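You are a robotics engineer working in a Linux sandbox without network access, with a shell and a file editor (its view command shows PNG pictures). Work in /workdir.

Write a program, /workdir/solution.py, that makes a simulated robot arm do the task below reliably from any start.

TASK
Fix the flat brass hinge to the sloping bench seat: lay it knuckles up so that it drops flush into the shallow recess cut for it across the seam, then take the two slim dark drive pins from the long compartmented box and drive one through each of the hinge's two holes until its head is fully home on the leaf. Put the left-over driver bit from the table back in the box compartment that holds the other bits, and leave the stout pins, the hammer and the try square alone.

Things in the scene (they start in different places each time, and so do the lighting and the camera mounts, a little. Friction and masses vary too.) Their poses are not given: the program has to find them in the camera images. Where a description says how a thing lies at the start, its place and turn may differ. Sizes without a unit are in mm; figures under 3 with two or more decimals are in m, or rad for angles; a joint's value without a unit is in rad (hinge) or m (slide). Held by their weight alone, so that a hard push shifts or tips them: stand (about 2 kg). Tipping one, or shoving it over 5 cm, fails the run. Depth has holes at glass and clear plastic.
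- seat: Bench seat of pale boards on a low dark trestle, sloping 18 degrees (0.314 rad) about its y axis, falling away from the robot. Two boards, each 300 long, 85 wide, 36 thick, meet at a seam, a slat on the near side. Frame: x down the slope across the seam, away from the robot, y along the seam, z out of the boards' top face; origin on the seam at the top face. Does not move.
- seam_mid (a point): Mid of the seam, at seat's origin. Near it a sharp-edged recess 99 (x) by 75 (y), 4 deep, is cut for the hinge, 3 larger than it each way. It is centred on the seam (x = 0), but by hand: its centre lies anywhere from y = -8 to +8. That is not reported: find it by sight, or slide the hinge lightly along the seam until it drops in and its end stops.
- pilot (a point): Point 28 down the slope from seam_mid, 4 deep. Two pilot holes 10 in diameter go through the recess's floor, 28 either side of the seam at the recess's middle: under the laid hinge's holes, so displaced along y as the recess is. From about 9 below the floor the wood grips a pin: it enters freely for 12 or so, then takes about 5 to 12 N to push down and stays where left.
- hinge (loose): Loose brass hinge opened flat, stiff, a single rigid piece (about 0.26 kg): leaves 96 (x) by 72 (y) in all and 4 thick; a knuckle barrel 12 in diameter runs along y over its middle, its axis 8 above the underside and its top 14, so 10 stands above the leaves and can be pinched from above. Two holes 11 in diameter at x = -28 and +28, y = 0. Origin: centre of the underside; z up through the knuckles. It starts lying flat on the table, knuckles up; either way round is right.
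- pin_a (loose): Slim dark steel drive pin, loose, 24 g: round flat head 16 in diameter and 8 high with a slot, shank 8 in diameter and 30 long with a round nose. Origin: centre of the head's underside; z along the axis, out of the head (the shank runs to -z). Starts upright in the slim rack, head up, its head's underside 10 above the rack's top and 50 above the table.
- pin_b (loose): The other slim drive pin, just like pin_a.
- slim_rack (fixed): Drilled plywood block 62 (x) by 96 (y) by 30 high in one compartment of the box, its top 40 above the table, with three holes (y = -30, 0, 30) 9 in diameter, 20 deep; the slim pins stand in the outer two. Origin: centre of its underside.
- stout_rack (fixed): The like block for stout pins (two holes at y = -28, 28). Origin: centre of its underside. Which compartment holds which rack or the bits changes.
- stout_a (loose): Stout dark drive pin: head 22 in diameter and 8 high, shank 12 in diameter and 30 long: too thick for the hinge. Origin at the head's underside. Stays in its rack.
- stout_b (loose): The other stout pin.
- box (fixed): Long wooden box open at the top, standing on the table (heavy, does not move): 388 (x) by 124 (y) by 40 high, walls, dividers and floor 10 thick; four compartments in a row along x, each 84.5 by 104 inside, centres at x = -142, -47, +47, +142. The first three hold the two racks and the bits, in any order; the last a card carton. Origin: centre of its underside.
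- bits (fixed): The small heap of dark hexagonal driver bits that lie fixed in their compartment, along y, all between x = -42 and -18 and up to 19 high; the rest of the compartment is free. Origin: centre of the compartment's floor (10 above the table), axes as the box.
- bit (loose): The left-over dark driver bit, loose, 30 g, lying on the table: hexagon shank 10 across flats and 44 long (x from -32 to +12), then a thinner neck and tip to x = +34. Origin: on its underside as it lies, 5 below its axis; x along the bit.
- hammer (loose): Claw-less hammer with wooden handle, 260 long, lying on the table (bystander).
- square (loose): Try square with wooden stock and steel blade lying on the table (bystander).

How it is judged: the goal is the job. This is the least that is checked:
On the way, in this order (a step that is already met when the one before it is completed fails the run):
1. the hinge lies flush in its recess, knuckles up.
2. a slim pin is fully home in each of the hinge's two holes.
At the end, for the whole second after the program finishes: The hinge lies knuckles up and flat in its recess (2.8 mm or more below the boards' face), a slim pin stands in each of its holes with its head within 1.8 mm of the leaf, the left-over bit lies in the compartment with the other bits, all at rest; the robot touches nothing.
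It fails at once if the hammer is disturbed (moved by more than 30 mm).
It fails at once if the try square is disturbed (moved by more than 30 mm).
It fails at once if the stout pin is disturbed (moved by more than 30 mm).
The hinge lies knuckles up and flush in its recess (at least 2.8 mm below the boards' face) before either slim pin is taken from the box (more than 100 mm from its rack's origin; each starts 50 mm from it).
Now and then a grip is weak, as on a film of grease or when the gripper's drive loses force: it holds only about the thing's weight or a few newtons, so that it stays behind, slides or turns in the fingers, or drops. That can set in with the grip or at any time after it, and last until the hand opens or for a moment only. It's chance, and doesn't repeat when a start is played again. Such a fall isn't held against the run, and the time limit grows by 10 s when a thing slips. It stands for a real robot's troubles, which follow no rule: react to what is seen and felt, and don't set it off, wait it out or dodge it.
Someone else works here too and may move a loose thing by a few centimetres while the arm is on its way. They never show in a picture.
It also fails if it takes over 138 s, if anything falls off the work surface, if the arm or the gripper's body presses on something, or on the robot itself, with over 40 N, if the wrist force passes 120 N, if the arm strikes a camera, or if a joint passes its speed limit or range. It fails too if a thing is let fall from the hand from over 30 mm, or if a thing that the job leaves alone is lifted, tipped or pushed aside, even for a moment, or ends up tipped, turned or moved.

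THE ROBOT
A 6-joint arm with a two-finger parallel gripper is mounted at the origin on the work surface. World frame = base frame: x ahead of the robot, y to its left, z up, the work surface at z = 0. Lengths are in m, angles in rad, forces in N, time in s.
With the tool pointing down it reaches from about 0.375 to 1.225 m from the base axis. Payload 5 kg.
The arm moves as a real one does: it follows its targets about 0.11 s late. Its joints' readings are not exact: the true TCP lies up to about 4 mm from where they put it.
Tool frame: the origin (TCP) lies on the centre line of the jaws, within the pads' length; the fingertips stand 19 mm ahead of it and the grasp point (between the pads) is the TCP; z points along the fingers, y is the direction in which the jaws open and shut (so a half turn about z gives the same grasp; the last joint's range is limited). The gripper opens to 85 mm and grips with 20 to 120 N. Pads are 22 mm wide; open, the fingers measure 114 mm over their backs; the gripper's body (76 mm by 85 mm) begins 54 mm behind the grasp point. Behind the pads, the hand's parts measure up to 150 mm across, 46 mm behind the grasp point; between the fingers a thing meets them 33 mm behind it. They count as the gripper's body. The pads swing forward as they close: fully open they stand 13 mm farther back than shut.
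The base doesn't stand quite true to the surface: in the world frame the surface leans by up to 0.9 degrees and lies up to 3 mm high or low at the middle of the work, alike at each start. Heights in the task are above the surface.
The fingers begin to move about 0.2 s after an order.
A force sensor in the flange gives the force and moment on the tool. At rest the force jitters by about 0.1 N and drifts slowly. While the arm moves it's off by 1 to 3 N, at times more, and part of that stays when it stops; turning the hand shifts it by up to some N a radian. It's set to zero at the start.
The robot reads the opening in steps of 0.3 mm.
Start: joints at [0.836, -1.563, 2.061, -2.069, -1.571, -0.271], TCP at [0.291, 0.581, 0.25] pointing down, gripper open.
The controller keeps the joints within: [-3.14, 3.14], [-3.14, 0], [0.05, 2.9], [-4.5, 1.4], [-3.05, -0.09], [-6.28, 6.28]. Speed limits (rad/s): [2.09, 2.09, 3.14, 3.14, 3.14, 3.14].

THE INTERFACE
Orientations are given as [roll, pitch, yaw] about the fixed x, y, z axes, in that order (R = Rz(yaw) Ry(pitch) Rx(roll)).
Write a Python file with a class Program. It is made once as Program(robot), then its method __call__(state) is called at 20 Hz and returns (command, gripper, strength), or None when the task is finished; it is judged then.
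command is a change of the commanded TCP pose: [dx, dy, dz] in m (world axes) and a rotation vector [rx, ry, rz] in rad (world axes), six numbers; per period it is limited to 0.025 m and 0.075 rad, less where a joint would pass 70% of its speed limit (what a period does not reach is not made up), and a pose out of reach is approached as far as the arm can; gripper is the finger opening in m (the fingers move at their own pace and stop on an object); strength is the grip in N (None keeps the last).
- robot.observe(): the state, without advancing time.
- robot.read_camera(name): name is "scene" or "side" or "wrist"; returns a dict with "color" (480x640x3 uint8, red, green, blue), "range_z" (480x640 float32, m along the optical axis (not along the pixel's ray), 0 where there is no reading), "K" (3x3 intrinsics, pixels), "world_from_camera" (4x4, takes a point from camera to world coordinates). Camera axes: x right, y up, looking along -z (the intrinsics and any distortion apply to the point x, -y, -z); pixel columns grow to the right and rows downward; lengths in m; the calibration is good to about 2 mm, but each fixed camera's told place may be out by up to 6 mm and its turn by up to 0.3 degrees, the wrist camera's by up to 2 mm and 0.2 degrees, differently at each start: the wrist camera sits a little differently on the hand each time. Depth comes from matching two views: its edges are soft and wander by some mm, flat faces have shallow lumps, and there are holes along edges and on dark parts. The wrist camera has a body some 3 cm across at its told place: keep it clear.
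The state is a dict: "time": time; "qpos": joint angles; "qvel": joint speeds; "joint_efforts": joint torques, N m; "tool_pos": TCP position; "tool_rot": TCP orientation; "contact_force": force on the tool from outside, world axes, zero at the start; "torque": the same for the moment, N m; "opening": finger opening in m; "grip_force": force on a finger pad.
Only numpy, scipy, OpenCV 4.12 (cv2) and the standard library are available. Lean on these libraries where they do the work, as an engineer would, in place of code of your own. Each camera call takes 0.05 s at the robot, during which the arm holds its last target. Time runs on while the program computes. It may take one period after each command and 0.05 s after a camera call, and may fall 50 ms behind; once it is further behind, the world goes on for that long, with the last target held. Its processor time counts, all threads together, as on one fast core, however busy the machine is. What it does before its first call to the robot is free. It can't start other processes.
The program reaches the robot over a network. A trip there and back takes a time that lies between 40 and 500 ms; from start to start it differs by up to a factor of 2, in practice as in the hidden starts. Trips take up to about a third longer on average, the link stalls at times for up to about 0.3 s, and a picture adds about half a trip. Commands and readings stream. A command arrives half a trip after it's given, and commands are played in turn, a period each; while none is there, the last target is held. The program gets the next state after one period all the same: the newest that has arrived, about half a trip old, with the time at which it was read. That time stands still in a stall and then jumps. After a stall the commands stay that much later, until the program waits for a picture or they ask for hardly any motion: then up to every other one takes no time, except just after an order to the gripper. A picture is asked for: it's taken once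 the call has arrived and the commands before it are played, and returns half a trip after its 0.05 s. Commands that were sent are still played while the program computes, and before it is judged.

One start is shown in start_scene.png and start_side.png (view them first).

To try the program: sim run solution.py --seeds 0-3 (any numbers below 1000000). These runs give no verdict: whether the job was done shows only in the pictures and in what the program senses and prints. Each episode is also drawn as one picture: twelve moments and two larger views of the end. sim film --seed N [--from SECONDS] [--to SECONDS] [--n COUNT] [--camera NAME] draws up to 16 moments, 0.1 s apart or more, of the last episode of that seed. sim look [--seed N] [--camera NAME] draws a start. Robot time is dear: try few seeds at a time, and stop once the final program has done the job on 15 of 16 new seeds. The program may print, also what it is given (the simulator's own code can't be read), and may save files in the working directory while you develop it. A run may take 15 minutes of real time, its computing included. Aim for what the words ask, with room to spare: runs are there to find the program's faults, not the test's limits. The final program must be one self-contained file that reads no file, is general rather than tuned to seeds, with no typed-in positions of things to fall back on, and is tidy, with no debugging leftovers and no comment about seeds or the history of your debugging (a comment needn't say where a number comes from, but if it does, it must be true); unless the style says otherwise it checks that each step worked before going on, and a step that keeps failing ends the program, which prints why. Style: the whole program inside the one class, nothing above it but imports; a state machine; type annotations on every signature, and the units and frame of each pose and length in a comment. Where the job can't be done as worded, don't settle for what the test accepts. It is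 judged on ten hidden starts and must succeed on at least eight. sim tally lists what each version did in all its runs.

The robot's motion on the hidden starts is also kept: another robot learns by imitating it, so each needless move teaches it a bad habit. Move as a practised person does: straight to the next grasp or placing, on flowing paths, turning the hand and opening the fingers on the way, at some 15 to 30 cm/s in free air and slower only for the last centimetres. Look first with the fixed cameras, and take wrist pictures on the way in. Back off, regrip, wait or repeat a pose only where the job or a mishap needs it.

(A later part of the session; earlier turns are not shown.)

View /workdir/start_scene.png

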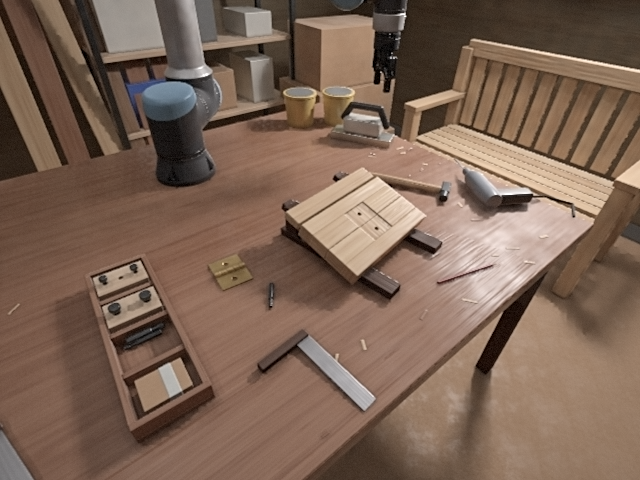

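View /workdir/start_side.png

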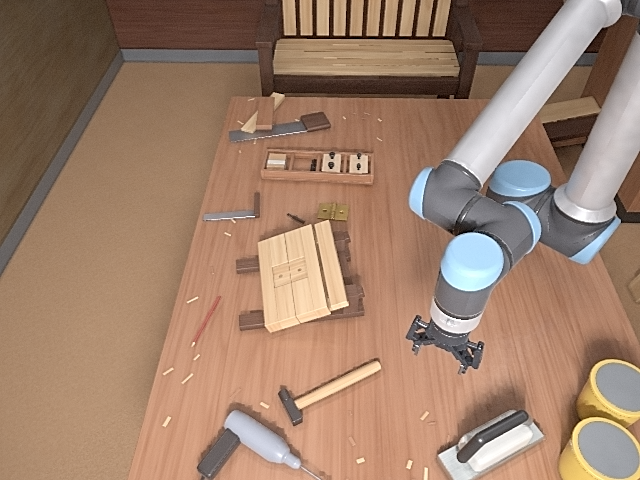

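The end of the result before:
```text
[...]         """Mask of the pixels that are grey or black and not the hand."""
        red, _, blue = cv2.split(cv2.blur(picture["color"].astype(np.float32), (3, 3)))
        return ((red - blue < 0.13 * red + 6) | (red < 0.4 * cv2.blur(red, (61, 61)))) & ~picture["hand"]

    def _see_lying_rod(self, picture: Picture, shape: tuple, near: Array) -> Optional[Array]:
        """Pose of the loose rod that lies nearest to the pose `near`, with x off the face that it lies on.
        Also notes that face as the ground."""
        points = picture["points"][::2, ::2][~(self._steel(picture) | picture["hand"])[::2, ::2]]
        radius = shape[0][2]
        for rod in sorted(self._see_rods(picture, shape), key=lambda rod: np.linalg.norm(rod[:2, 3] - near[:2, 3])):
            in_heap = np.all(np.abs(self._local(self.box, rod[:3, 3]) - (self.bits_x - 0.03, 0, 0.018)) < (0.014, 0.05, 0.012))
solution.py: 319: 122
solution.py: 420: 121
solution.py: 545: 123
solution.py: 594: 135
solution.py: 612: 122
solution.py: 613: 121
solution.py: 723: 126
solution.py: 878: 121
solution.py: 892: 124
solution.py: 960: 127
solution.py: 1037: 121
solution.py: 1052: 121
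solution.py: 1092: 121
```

```bash
cd /workdir && cat -n solution.py | sed -n 1,420p
```

```bash
cd /workdir && cat -n solution.py | sed -n 420,790p
```

```bash
cd /workdir && cat -n solution.py | sed -n 790,1200p; cat dev/ed.py
```

```text
     1	from collections import Counter, deque
     2	from itertools import product
     3	from typing import Any, Callable, Generator, Iterable, Iterator, Optional
     4	
     5	import cv2
     6	import numpy as np
     7	from scipy import interpolate, ndimage, optimize, spatial
     8	from scipy.spatial.transform import Rotation
     9	
    10	
    11	class Program:
    12	    """Lays the hinge in its recess, drives the two slim pins and puts the spare bit away.
    13	
    14	    A state machine: each state is a generator that yields one order per period and returns the name of the
    15	    next state. The scene camera gives the rough layout; a wrist picture on the way in gives each exact pose.
    16	
    17	    Units: lengths in m, angles in rad, forces in N, times in s, throughout.
    18	    Poses are 4x4 matrices that take a thing's own frame (as in the task) to the world, unless a comment names
    19	    another frame. Points are in the world frame unless a comment names another. A pin and the bit are both
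    20	    treated as rods: z along the axis, towards the thick end.
    21	    """
    22	
    23	    Array = np.ndarray
    24	    Picture = dict[str, Any]
    25	    Order = tuple[np.ndarray, float, float]
    26	    State = Generator[Order, None, str]
    27	    Action = Generator[Order, None, Any]
    28	
    29	    class Slip(Exception):
    30	        """The held thing has left the hand."""
    31	
    32	    class Bump(Exception):
    33	        """The hand has met something hard."""
    34	
    35	    PERIOD = 0.05       # s
    36	    FREE_SPEED = 0.28   # m/s, TCP in free air
    37	    ACCELERATION = 0.7  # m/s^2, TCP
    38	    TURN_RATE = 1.2     # rad/s, hand about its own axis
    39	    LEAN_RATE = 0.55    # rad/s, hand about a level axis
    40	    STIFFNESS = 21e3    # N/m, hand pressed on a hard face
    41	    FINGER_GIVE = 4.5e-5  # m/N, by which the opening reads short under the grip
    42	    MAX_TRIES = 7       # entries into one state before the program gives up
    43	
    44	    VIEW = 0.09         # m, TCP above a thing for a wrist picture of it
    45	    FLIP = np.diag([1.0, -1.0, -1.0, 1.0])          # half turn about x: from a frame to a tool that points at it
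    46	    LOADS = {"": (0.04, 0.019), "hinge": (0.07, 0.025), "pin": (0.04, 0.052), "bit": (0.045, 0.022)}
    47	    # LOADS: m, how far the fingers and what they hold reach beside and below the TCP
    48	
    49	    BRASS_TONE = 48.0   # see _tone
    50	
    51	    TIP = 0.019         # m, fingertips along tool z, jaws nearly shut
    52	    LEAF = 0.004        # m, leaf thickness and recess depth
    53	    HOLES = (-0.028, 0.028)                         # m, x in the hinge and recess frames
    54	    HEAD = 0.008        # m, height and radius of a slim pin's head
    55	    SHANK = 0.030       # m, length of a pin's shank
    56	    COMPARTMENTS = (-0.142, -0.047, 0.047, 0.142)   # m, x in the box frame
    57	    # m, rod frame: the cylinders (z from, z to, radius) that the wrist camera sees of a slim pin and of the bit
    58	    PIN = ((0.0, 0.008, 0.0074), (-0.029, 0.0, 0.0035))
    59	    BIT = ((-0.012, 0.032, 0.0053), (-0.034, -0.012, 0.0035))
    60	
    61	    def __init__(self, robot: Any) -> None:
    62	        cv2.setNumThreads(1)
    63	        self.robot = robot
    64	        self.rng = np.random.default_rng(0)
    65	        self.states: dict[str, Callable[[], Program.State]] = {
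    66	            "survey": self._survey,
    67	            "pick hinge": self._pick_hinge, "lay hinge": self._lay_hinge, "check hinge": self._check_hinge,
    68	            "find hinge": self._find_hinge,
    69	            "pick pin": self._pick_pin, "drive pin": self._drive_pin, "check pins": self._check_pins,
    70	            "press pin": self._press_pin, "find pin": self._find_pin, "rescue pin": self._rescue_pin,
    71	            "shift pin": self._shift_pin,
    72	            "pick bit": self._pick_bit, "stow bit": self._stow_bit, "check bit": self._check_bit,
    73	            "find bit": self._find_bit, "recover": self._recover,
    74	        }
    75	        self.name = self.name_before = "survey"
    76	        self.running: Optional[Program.State] = self._survey()
    77	        self.tries: Counter[str] = Counter()
    78	        self.trouble = ""
    79	
    80	        self.state: dict[str, Any] = {}
    81	        self.sent: deque[np.ndarray] = deque(maxlen=30)  # latest commanded TCP positions, newest first
    82	        self.delay = 0.5                                 # s, from an order until its effect is read back
    83	        self.rest_force = np.zeros(3)                    # N, world axes: the reading when nothing is touched
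    84	        self.pressing = 0.0                              # s, until when readings may show an intended push
    85	        self.goal = np.eye(4)                            # commanded TCP pose
    86	        self.yaw = 0.0                                   # rad, commanded yaw of the hand, not wrapped
    87	        self.way_out = np.zeros(3)                       # m, world axes: straight stretch that frees the hand
    88	        self.jaws, self.strength = 0.085, 40.0           # ordered opening (m) and grip (N)
    89	        self.camera_in_tool = np.eye(4)                  # told pose of the wrist camera, tool frame
    90	        self.mount_error = np.zeros(3)                   # m, tool frame: true minus told camera position
    91	        self.wood_tone = 37.0                            # see _tone: of the wood around the hinge
    92	
    93	        self.table = self.recess = self.box = np.eye(4)  # recess: origin at the middle of its floor
    94	        self.hinge = self.pin = self.bit = np.eye(4)
    95	        self.ground = np.eye(4)                          # on the face under the thing to be gripped, z off it
    96	        self.slim_x = self.bits_x = 0.0                  # m, box frame: middles of two compartments
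    97	        self.obstacles = np.zeros((0, 3))                # points on everything that stands above the table
    98	        self.in_the_way = np.zeros((0, 3))               # the obstacles less the thing to be gripped and its ground
    99	        self.open_table = np.zeros(3)                    # a point on the table with room all round
   100	        self.held = np.eye(4)                            # pose of the gripped thing, tool frame
   101	        self.holding, self.held_width = "", 0.0          # name of the gripped thing, opening on it (m)
   102	        self.gripped_in, self.gripped_at = "", np.zeros(3)  # state and TCP position of the last grip
   103	        self.barrel_yaw = 0.0                            # rad, hinge frame: puts the camera away from the seat
   104	        self.lost_at = np.zeros(3)                       # TCP position where a thing left the hand
   105	        self.lay_nudge = np.zeros(2)                     # m, recess frame: correction after a failed laying
   106	        self.empty_holes = list(self.HOLES)
   107	        self.proud = (0.0, 0.0)                          # m: x of a hole, gap under the head of its pin
   108	
   109	    def __call__(self, state: dict[str, Any]) -> Optional[Order]:
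   110	        if not self.state:
   111	            self.goal = self._tool(state)
   112	        self.state = state
   113	        while self.running is not None:
   114	            try:
   115	                return next(self.running)
   116	            except StopIteration as finished:
   117	                self._enter(finished.value)
   118	            except self.Slip:
   119	                lost, self.holding = self.holding, ""
   120	                stayed_behind = np.linalg.norm(self.lost_at - self.gripped_at) < 0.05
   121	                self._enter(self._mishap(f"the {lost} slipped from the fingers",
   122	                                         self.gripped_in if stayed_behind else f"find {lost}"))
   123	            except self.Bump:
   124	                self._enter(self._mishap("the hand met something", "recover"))
   125	        return None
   126	
   127	    def _enter(self, name: str) -> None:
   128	        """Switches to the named state, or ends the program."""
   129	        self.tries[name] += 1
   130	        self.running = None
   131	        if name == "done":
   132	            print(f"Job done after {self.state['time']:.1f} s.")
   133	        elif name == "give up" or self.tries[name] > self.MAX_TRIES:
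   134	            print(f"Giving up in '{self.name}': {self.trouble}.")
   135	        else:
   136	            self.name_before, self.name, self.running = self.name, name, self.states[name]()
   137	
   138	    def _mishap(self, trouble: str, next_state: str) -> str:
   139	        """Reports what went wrong and passes on the state that deals with it."""
   140	        self.trouble = trouble
   141	        print(f"{self.state['time']:.1f} s, {self.name}: {trouble}.")
   142	        return next_state
   143	
   144	    # ------------------------------------------------------------------ states
   145	
   146	    def _survey(self) -> State:
   147	        """Finds the layout with the scene camera and calibrates the wrist camera on the open fingers."""
   148	        yield self._order(self.goal)
   149	        missing = self._see_layout(self._picture("scene"))
   150	        if missing:
   151	            return self._mishap(f"the {missing} is not to be seen", "survey")
   152	        if not self._calibrate_wrist():
   153	            return self._mishap("the wrist camera does not show the open pads", "survey")
   154	        self.barrel_yaw = np.copysign(np.pi / 2, self._local(self.recess, self.hinge[:3, 3])[1])
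   155	        return "pick hinge"
   156	
   157	    def _pick_hinge(self) -> State:
   158	        """Pinches the barrel, off its middle if the hand would otherwise touch the seat."""
   159	        def hands(height: float) -> Iterator[np.ndarray]:
   160	            for lean, along in product((0, -0.25, 0.25), (0, 0.008, -0.008, 0.016, -0.016, 0.024, -0.024, 0.03, -0.03)):
   161	                grasp = self._hand(self.hinge, self.LEAF + 0.001 + 0.011 * abs(lean), self.barrel_yaw)
   162	                yield grasp @ self._shift(x=along) @ self._turn((0, lean, 0)) @ self._shift(z=-height)
   163	
   164	        self.jaws, self.in_the_way = 0.034, self.obstacles
   165	        yield from self._travel(self._roomiest(hands(self.VIEW - 0.005)))
   166	        picture = yield from self._look()
   167	        hinge = self._see_hinge(picture, self.hinge, 0.1)
   168	        if hinge is None:
   169	            self.lost_at = self.hinge[:3, 3]
   170	            return self._mishap("the hinge is not where it was", "find hinge")
   171	        self.hinge = self._facing(hinge, self.recess[:3, 0])
   172	        if self.tries["pick hinge"] == 1:  # it still lies on the table, and so corrects the scene camera's heights
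   173	            self.obstacles = self.obstacles + (0, 0, self._local(self.table, hinge[:3, 3])[2])
   174	            self.table = self._laid_on(self.table, hinge)
   175	        self.ground = hinge
   176	        self._see_obstacles(picture, hinge, (-0.048, -0.036, 0), (0.048, 0.036, 0.014))
   177	        hand = self._roomiest(hands(self.TIP))
   178	        if self._clearance(hand) < -0.002:
   179	            return self._mishap("there is no room for the hand at the hinge", "give up")
   180	        yield from self._approach(hand, 0.02, along=hinge[:3, 2])
   181	        if not (yield from self._grip("hinge", self.hinge, 0.012, 55.0)):
   182	            return self._mishap("the fingers did not close on the barrel", "pick hinge")
   183	        yield from self._draw_out_hinge()
   184	        return "lay hinge"
   185	
   186	    def _draw_out_hinge(self) -> Action:
   187	        """Slides the gripped hinge out sideways if it lies under the edge of the seat."""
   188	        points = self._local(self.hinge, self.in_the_way)
   189	        points = points[points[:, 2] > 0.018, :2]
   190	        above = np.all(np.abs(points) < (0.05, 0.038), axis=1)
   191	        if above.sum() > 3:
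   192	            away = -points[above].mean(axis=0) / np.linalg.norm(points[above].mean(axis=0))
   193	            far = next((far for far in np.arange(0.01, 0.1, 0.01)
   194	                        if not np.all(np.abs(points - far * away) < (0.058, 0.046), axis=1).any()), 0.1)
   195	            target = self._shift(*self.hinge[:3, :3] @ (*far * away, 0.003)) @ self.goal
   196	            yield from self._follow(np.linspace(self.goal[:3, 3], target[:3, 3], 30), target, 0.002, 0.002, 0.0)
   197	
   198	    def _lay_hinge(self) -> State:
   199	        """Holds the hinge where the pilot holes show past its end, measures both and sets it in."""
   200	        past = -np.copysign(0.034, self.barrel_yaw)
   201	        yield from self._travel(self._carrying(self.recess @ self._shift(0, past, 0.07)))
   202	        picture = yield from self._look()
   203	        recess = self._see_recess(picture)
   204	        hinge = self._see_hinge(picture, picture["tool"] @ self.held, 0.08, any_yaw=False)
   205	        if hinge is not None:
   206	            self.held = np.linalg.inv(picture["tool"]) @ hinge
   207	        if recess is None:
   208	            return self._mishap("the pilot holes are not to be seen", "lay hinge")
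   209	        self.recess = recess
   210	        self.hinge = recess @ self._shift(*self.lay_nudge, 0.0014)
   211	        yield from self._approach(self._carrying(self.hinge), 0.015, creep=0.004)
   212	        yield from self._release(0.03)
   213	        return "check hinge"
   214	
   215	    def _check_hinge(self) -> State:
   216	        """Looks back on the way up to see that all four corners are down in the recess."""
   217	        yield from self._travel(self._hand(self.recess, self.VIEW, self.barrel_yaw))
   218	        picture = yield from self._look()
   219	        if not self._see_laid_hinge(picture, any_yaw=True):
   220	            self.lost_at = self.recess[:3, 3]
   221	            return self._mishap("the hinge is not at the recess", "find hinge")
   222	        if not self._hinge_is_flush(self.recess):
   223	            downhill = self.hinge[:3, 2] @ self.recess[:3, :2]
   224	            self.lay_nudge += 0.0008 * downhill / max(np.linalg.norm(downhill), 0.03)
   225	            return self._mishap("the hinge rides on the rim of the recess", "pick hinge")
   226	        return "pick pin"
   227	
   228	    def _find_hinge(self) -> State:
   229	        """Looks for a hinge that was dropped or moved."""
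   230	        for view in self._search_views():
   231	            yield from self._travel(view)
   232	            picture = yield from self._look()
   233	            hinge = self._see_hinge(picture, self._shift(*view[:3, 3]), 0.3)
   234	            if hinge is not None:
   235	                self.hinge = self._facing(hinge, self.recess[:3, 0])
   236	                return "pick hinge"
   237	        return self._mishap("the hinge lies nowhere in view with its knuckles up", "give up")
   238	
   239	    def _pick_pin(self) -> State:
   240	        """Takes the nearer slim pin from its rack by the head."""
   241	        def hand(pin: np.ndarray, height: float) -> np.ndarray:
   242	            return self._hand(self._frame(pin[:3, 3], pin[:3, 2], self.recess[:3, 0]), height)
   243	
   244	        places = [self.box @ self._shift(self.slim_x, y, 0.05) for y in (-0.03, 0.03)]
   245	        places.sort(key=lambda place: np.linalg.norm(place[:3, 3] - self.recess[:3, 3]))
   246	        self.jaws = 0.034
   247	        yield from self._travel(hand(places[len(self.empty_holes) < 2], 0.078))
   248	        picture = yield from self._look()
   249	        pins = self._see_racked_pins(picture)
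   250	        if not pins:
   251	            return self._mishap("no slim pin stands in the rack", "find pin")
   252	        if len(pins) == 2:
   253	            self.box = self._shift(*np.mean([pin[:3, 3] for pin in pins], axis=0)
   254	                                   - np.mean([place[:3, 3] for place in places], axis=0)) @ self.box
   255	        pin = min(pins, key=lambda pin: np.linalg.norm(pin[:3, 3] - self.goal[:3, 3]))
   256	        self.pin = self._frame(pin[:3, 3], pin[:3, 2], self.recess[:3, 0])
   257	        yield from self._approach(hand(self.pin, 0.002 + self.TIP), 0.025)
   258	        if not (yield from self._grip("pin", self.pin, 2 * self.HEAD, 25.0)):
   259	            return self._mishap("the fingers did not close on a slim pin's head", "pick pin")
   260	        return "drive pin"
   261	
   262	    def _drive_pin(self) -> State:
   263	        """Measures the held pin and the hole from above it, then pushes the pin in as far as the pads allow."""
   264	        hole = self.empty_holes[0]
   265	        yaw = np.pi if self.held[0, 2] < -0.3 else 0.0  # a slanted pin goes in with the hand leaning up the slope
   266	        hover = self._home(hole) @ self._shift(z=self.SHANK + 0.028, yaw=yaw)
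   267	        yield from self._travel(self._carrying(hover))
   268	        picture = yield from self._look()
   269	        if not (self._see_laid_hinge(picture, any_yaw=False) and self._hinge_is_flush(self.recess)):
   270	            return self._mishap("the hinge is not to be seen flush in its recess", "drive pin")
   271	        self._see_held_pin(picture)
   272	        home = self._home(hole) @ self._shift(yaw=yaw)
   273	        tips = self._world(np.linalg.inv(self.held), [(x, 0, self.TIP) for x in (-0.011, 0.011)])  # m, pin frame
   274	        proud = 0.0 if tips[:, 2].min() > 0.0005 else 0.002 - tips[:, 2].min()
   275	        try:
   276	            yield from self._approach(self._carrying(home @ self._shift(z=proud - 0.0012)), self.SHANK + 0.006 - proud,
   277	                                      creep=self.SHANK + 0.002 - proud)
   278	        except self.Bump:
   279	            yield from self._back_off(home[:3, 2])
   280	            if self._local(home, self._world(self.goal, self.held[:3, 3]))[2] > self.SHANK - 0.008:
   281	                return self._mishap("the pin met the hole's rim", "drive pin")
   282	            proud = self.SHANK
   283	        seated = not proud and (yield from self._bear_down(home[:3, 2]))
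   284	        yield from self._release(0.028)
   285	        self.empty_holes.remove(hole)
   286	        return "pick pin" if seated and self.empty_holes else "check pins"
   287	
   288	    def _check_pins(self) -> State:
   289	        """Looks back on the way up to measure how high each head stands above its leaf."""
   290	        yield from self._travel(self._hand(self.recess, self.VIEW))
   291	        picture = yield from self._look()
   292	        if not (self._see_laid_hinge(picture, any_yaw=False) and self._hinge_is_flush(self.recess)):
   293	            return self._mishap("the hinge is not to be seen flush in its recess", "check pins")
   294	        gaps = {hole: self._see_head_gap(picture, hole) for hole in self.HOLES}
   295	        self.empty_holes = [hole for hole, gap in gaps.items() if gap is None]
   296	        for hole, gap in gaps.items():
   297	            if gap is not None and gap > 0.001:
   298	                self.proud = (hole, gap)
   299	                return self._mishap(f"a pin stands {gap * 1000:.1f} mm proud", "press pin")
   300	        return "pick pin" if self.empty_holes else "pick bit"
   301	
   302	    def _press_pin(self) -> State:
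   303	        """Presses a proud pin home with the shut fingertips."""
   304	        hole, gap = self.proud
   305	        self.jaws = 0.0
   306	        yield from self._wait(0.2)
   307	        home = self._home(hole)
   308	        yield from self._approach(self._hand(home, self.HEAD + self.TIP - 0.0006), gap + 0.012, creep=gap + 0.002)
   309	        yield from self._bear_down(home[:3, 2])
   310	        return "check pins"
   311	
   312	    def _find_pin(self) -> State:
   313	        """Looks for a slim pin that was dropped, unless it was already in its hole."""
   314	        if self.name_before == "drive pin":
   315	            if np.linalg.norm(self.lost_at - self._home(self.empty_holes[0])[:3, 3]) < self.SHANK + self.TIP:
   316	                return "check pins"
   317	        pin = yield from self._search_rod(self.PIN)
   318	        if pin is None:
   319	            return self._mishap("no slim pin lies in view", "give up" if self.name_before == "pick pin" else "check pins")
   320	        self.pin = pin
   321	        return "rescue pin"
   322	
   323	    def _rescue_pin(self) -> State:
   324	        """Picks a lying pin up by the head with the hand leaning over it, so that the shank sticks out ahead.
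   325	        Where there is no room to lean, takes it from above to shift it first."""
   326	        self.jaws, self.in_the_way = 0.028, self.obstacles
   327	        above = self._frame(self.pin[:3, 3], self.table[:3, 2], -self.pin[:3, 2])
   328	        yield from self._travel(self._roomiest(self._hand(above, self.VIEW + more) for more in (0, 0.03, 0.06)))
   329	        picture = yield from self._look()
   330	        pin = self._see_lying_rod(picture, self.PIN, self.pin)
   331	        if pin is None:
   332	            self.lost_at = self.pin[:3, 3]
   333	            return self._mishap("the lying pin is gone", "find pin")
   334	        self.pin = pin
   335	        self._see_obstacles(picture, pin, (-0.008, -0.008, -self.SHANK), (0.008, 0.008, self.HEAD))
   336	        head = self._shift(-0.006, 0, 0.015)  # middle of the head, tool frame: in the pads' lower corner
   337	        hand = self._roomiest(pin @ np.linalg.inv(head @ self._turn((0, slant, 0)) @ self.FLIP @ self._shift(z=-0.004))
   338	                              for slant in (0.7, 0.82, 0.58))
   339	        then = "drive pin"
   340	        outward = hand[:2, 2] @ hand[:2, 3] / np.linalg.norm(hand[:2, 3])  # pointing outwards lowers the arm's wrist
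   341	        if outward > 0.2 or self._clearance(hand) < 0.004:
   342	            hand, then = self._roomiest(self._pinches(pin, (0.004, -0.003, 0.011), self.TIP - 0.0055)), "shift pin"
   343	        if self._clearance(hand) < -0.002:
   344	            return self._mishap("there is no room for the hand at the dropped pin", "give up")
   345	        yield from self._approach(hand, 0.03, along=self.ground[:3, 2])
   346	        if not (yield from self._grip("pin", pin, 2 * self.HEAD, 40.0)):
   347	            return self._mishap("the fingers did not close on the lying pin's head", "rescue pin")
   348	        return then
   349	
   350	    def _shift_pin(self) -> State:
   351	        """Lays the pin on the open table, its nose pointing towards the robot."""
   352	        lying = self._frame(self.ground[:3, 3], self.ground[:3, 2], -self.pin[:3, 2])
   353	        place = self._laid_on(self._shift(*self.open_table), self.table) @ self._shift(z=0.002, yaw=np.pi)
   354	        pin = place @ np.linalg.inv(lying) @ self.pin
   355	        yield from self._travel(self._carrying(pin), arrive=0.02)
   356	        self.pin = pin
   357	        yield from self._release(0.028)
   358	        return "rescue pin"
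   359	
   360	    def _pick_bit(self) -> State:
   361	        """Pinches the bit's shank, near its centre of mass if there is room."""
   362	        places = (0.005, 0.014, 0.023, -0.003)  # m, along the bit
   363	        self.jaws, self.in_the_way, self.ground = 0.024, self.obstacles, self.table
   364	        yield from self._travel(self._roomiest(self._pinches(self.bit, places, self.VIEW)))
   365	        picture = yield from self._look()
   366	        bit = self._see_lying_rod(picture, self.BIT, self.bit)
   367	        if bit is None:
   368	            self.lost_at = self.bit[:3, 3]
   369	            return self._mishap("the bit is not where it was", "find bit")
   370	        self.bit = bit
   371	        self._see_obstacles(picture, bit, (-0.006, -0.006, -0.034), (0.006, 0.006, 0.032))
   372	        hand = self._roomiest(self._pinches(bit, places, self.TIP - 0.0033))
   373	        if self._clearance(hand) < -0.002:
   374	            return self._mishap("there is no room for the hand at the bit", "give up")
   375	        yield from self._approach(hand, 0.025, along=self.ground[:3, 2])
   376	        if not (yield from self._grip("bit", bit, 0.011, 40.0)):
   377	            return self._mishap("the fingers did not close on the bit", "pick bit")
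   378	        return "stow bit"
   379	
   380	    def _stow_bit(self) -> State:
   381	        """Sets the bit down beside the others, in the middle of the compartment's free floor."""
   382	        along = np.copysign(1, (self.goal @ self.held)[:3, 2] @ self.box[:3, 1]) * self.box[:3, 1]
   383	        place = self._frame(self._world(self.box, (self.bits_x + 0.012, 0, 0.017)), along, self.box[:3, 2])
   384	        yield from self._travel(self._carrying(place), arrive=0.04)
   385	        yield from self._release(0.02)
   386	        return "check bit"
   387	
   388	    def _check_bit(self) -> State:
   389	        """Looks back on the way up to see the bit lying on the compartment's floor."""
   390	        floor = self.box @ self._shift(self.bits_x, 0, 0.01)
   391	        above = self._frame(self._world(floor, (0.012, 0, 0)), floor[:3, 2], self.goal[:3, 0])
   392	        yield from self._travel(self._hand(above, self.VIEW + 0.01))
   393	        picture = yield from self._look()
   394	        x, y, z = cv2.split(self._local(floor, picture["points"]))
   395	        bit = (np.abs(x - 0.012) < 0.027) & (np.abs(y) < 0.048) & (np.abs(z - 0.01) < 0.006) & self._steel(picture)
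   396	        if bit.sum() < 400:
   397	            self.lost_at = floor[:3, 3]
   398	            return self._mishap("the bit is not in its compartment", "find bit")
   399	        return "done"
   400	
   401	    def _find_bit(self) -> State:
   402	        """Looks for a bit that was dropped or moved, unless it was already over its compartment."""
   403	        if self.name_before == "stow bit" and self._in_bits_compartment(self.lost_at):
   404	            return "check bit"
   405	        bit = yield from self._search_rod(self.BIT)
   406	        if bit is None:
   407	            return self._mishap("the bit lies nowhere in view", "give up")
   408	        self.bit = bit
   409	        on_floor = self._local(self.box, bit[:3, 3])[2] < 0.023
   410	        return "done" if on_floor and self._in_bits_compartment(bit[:3, 3]) else "pick bit"
   411	
   412	    def _recover(self) -> State:
   413	        """Takes the load off after an unexpected contact, then tries the interrupted state again."""
   414	        yield from self._back_off(-self.goal[:3, 2])
   415	        return self.name_before
   416	
   417	    def _pinches(self, rod: Array, places: tuple, height: float) -> Iterator[Array]:
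   418	        """TCP poses with the jaws across a lying rod, `height` above its axis at one of the `places` (m, rod
   419	        frame z). The plainest come first, then ever more leaning and skewed ones."""
   420	        ways = np.array(list(product(places, (0, 0.17, -0.17), (0, 0.3, -0.3, 0.45, -0.45), (0, 0.3, -0.3), (0, np.pi))))
```

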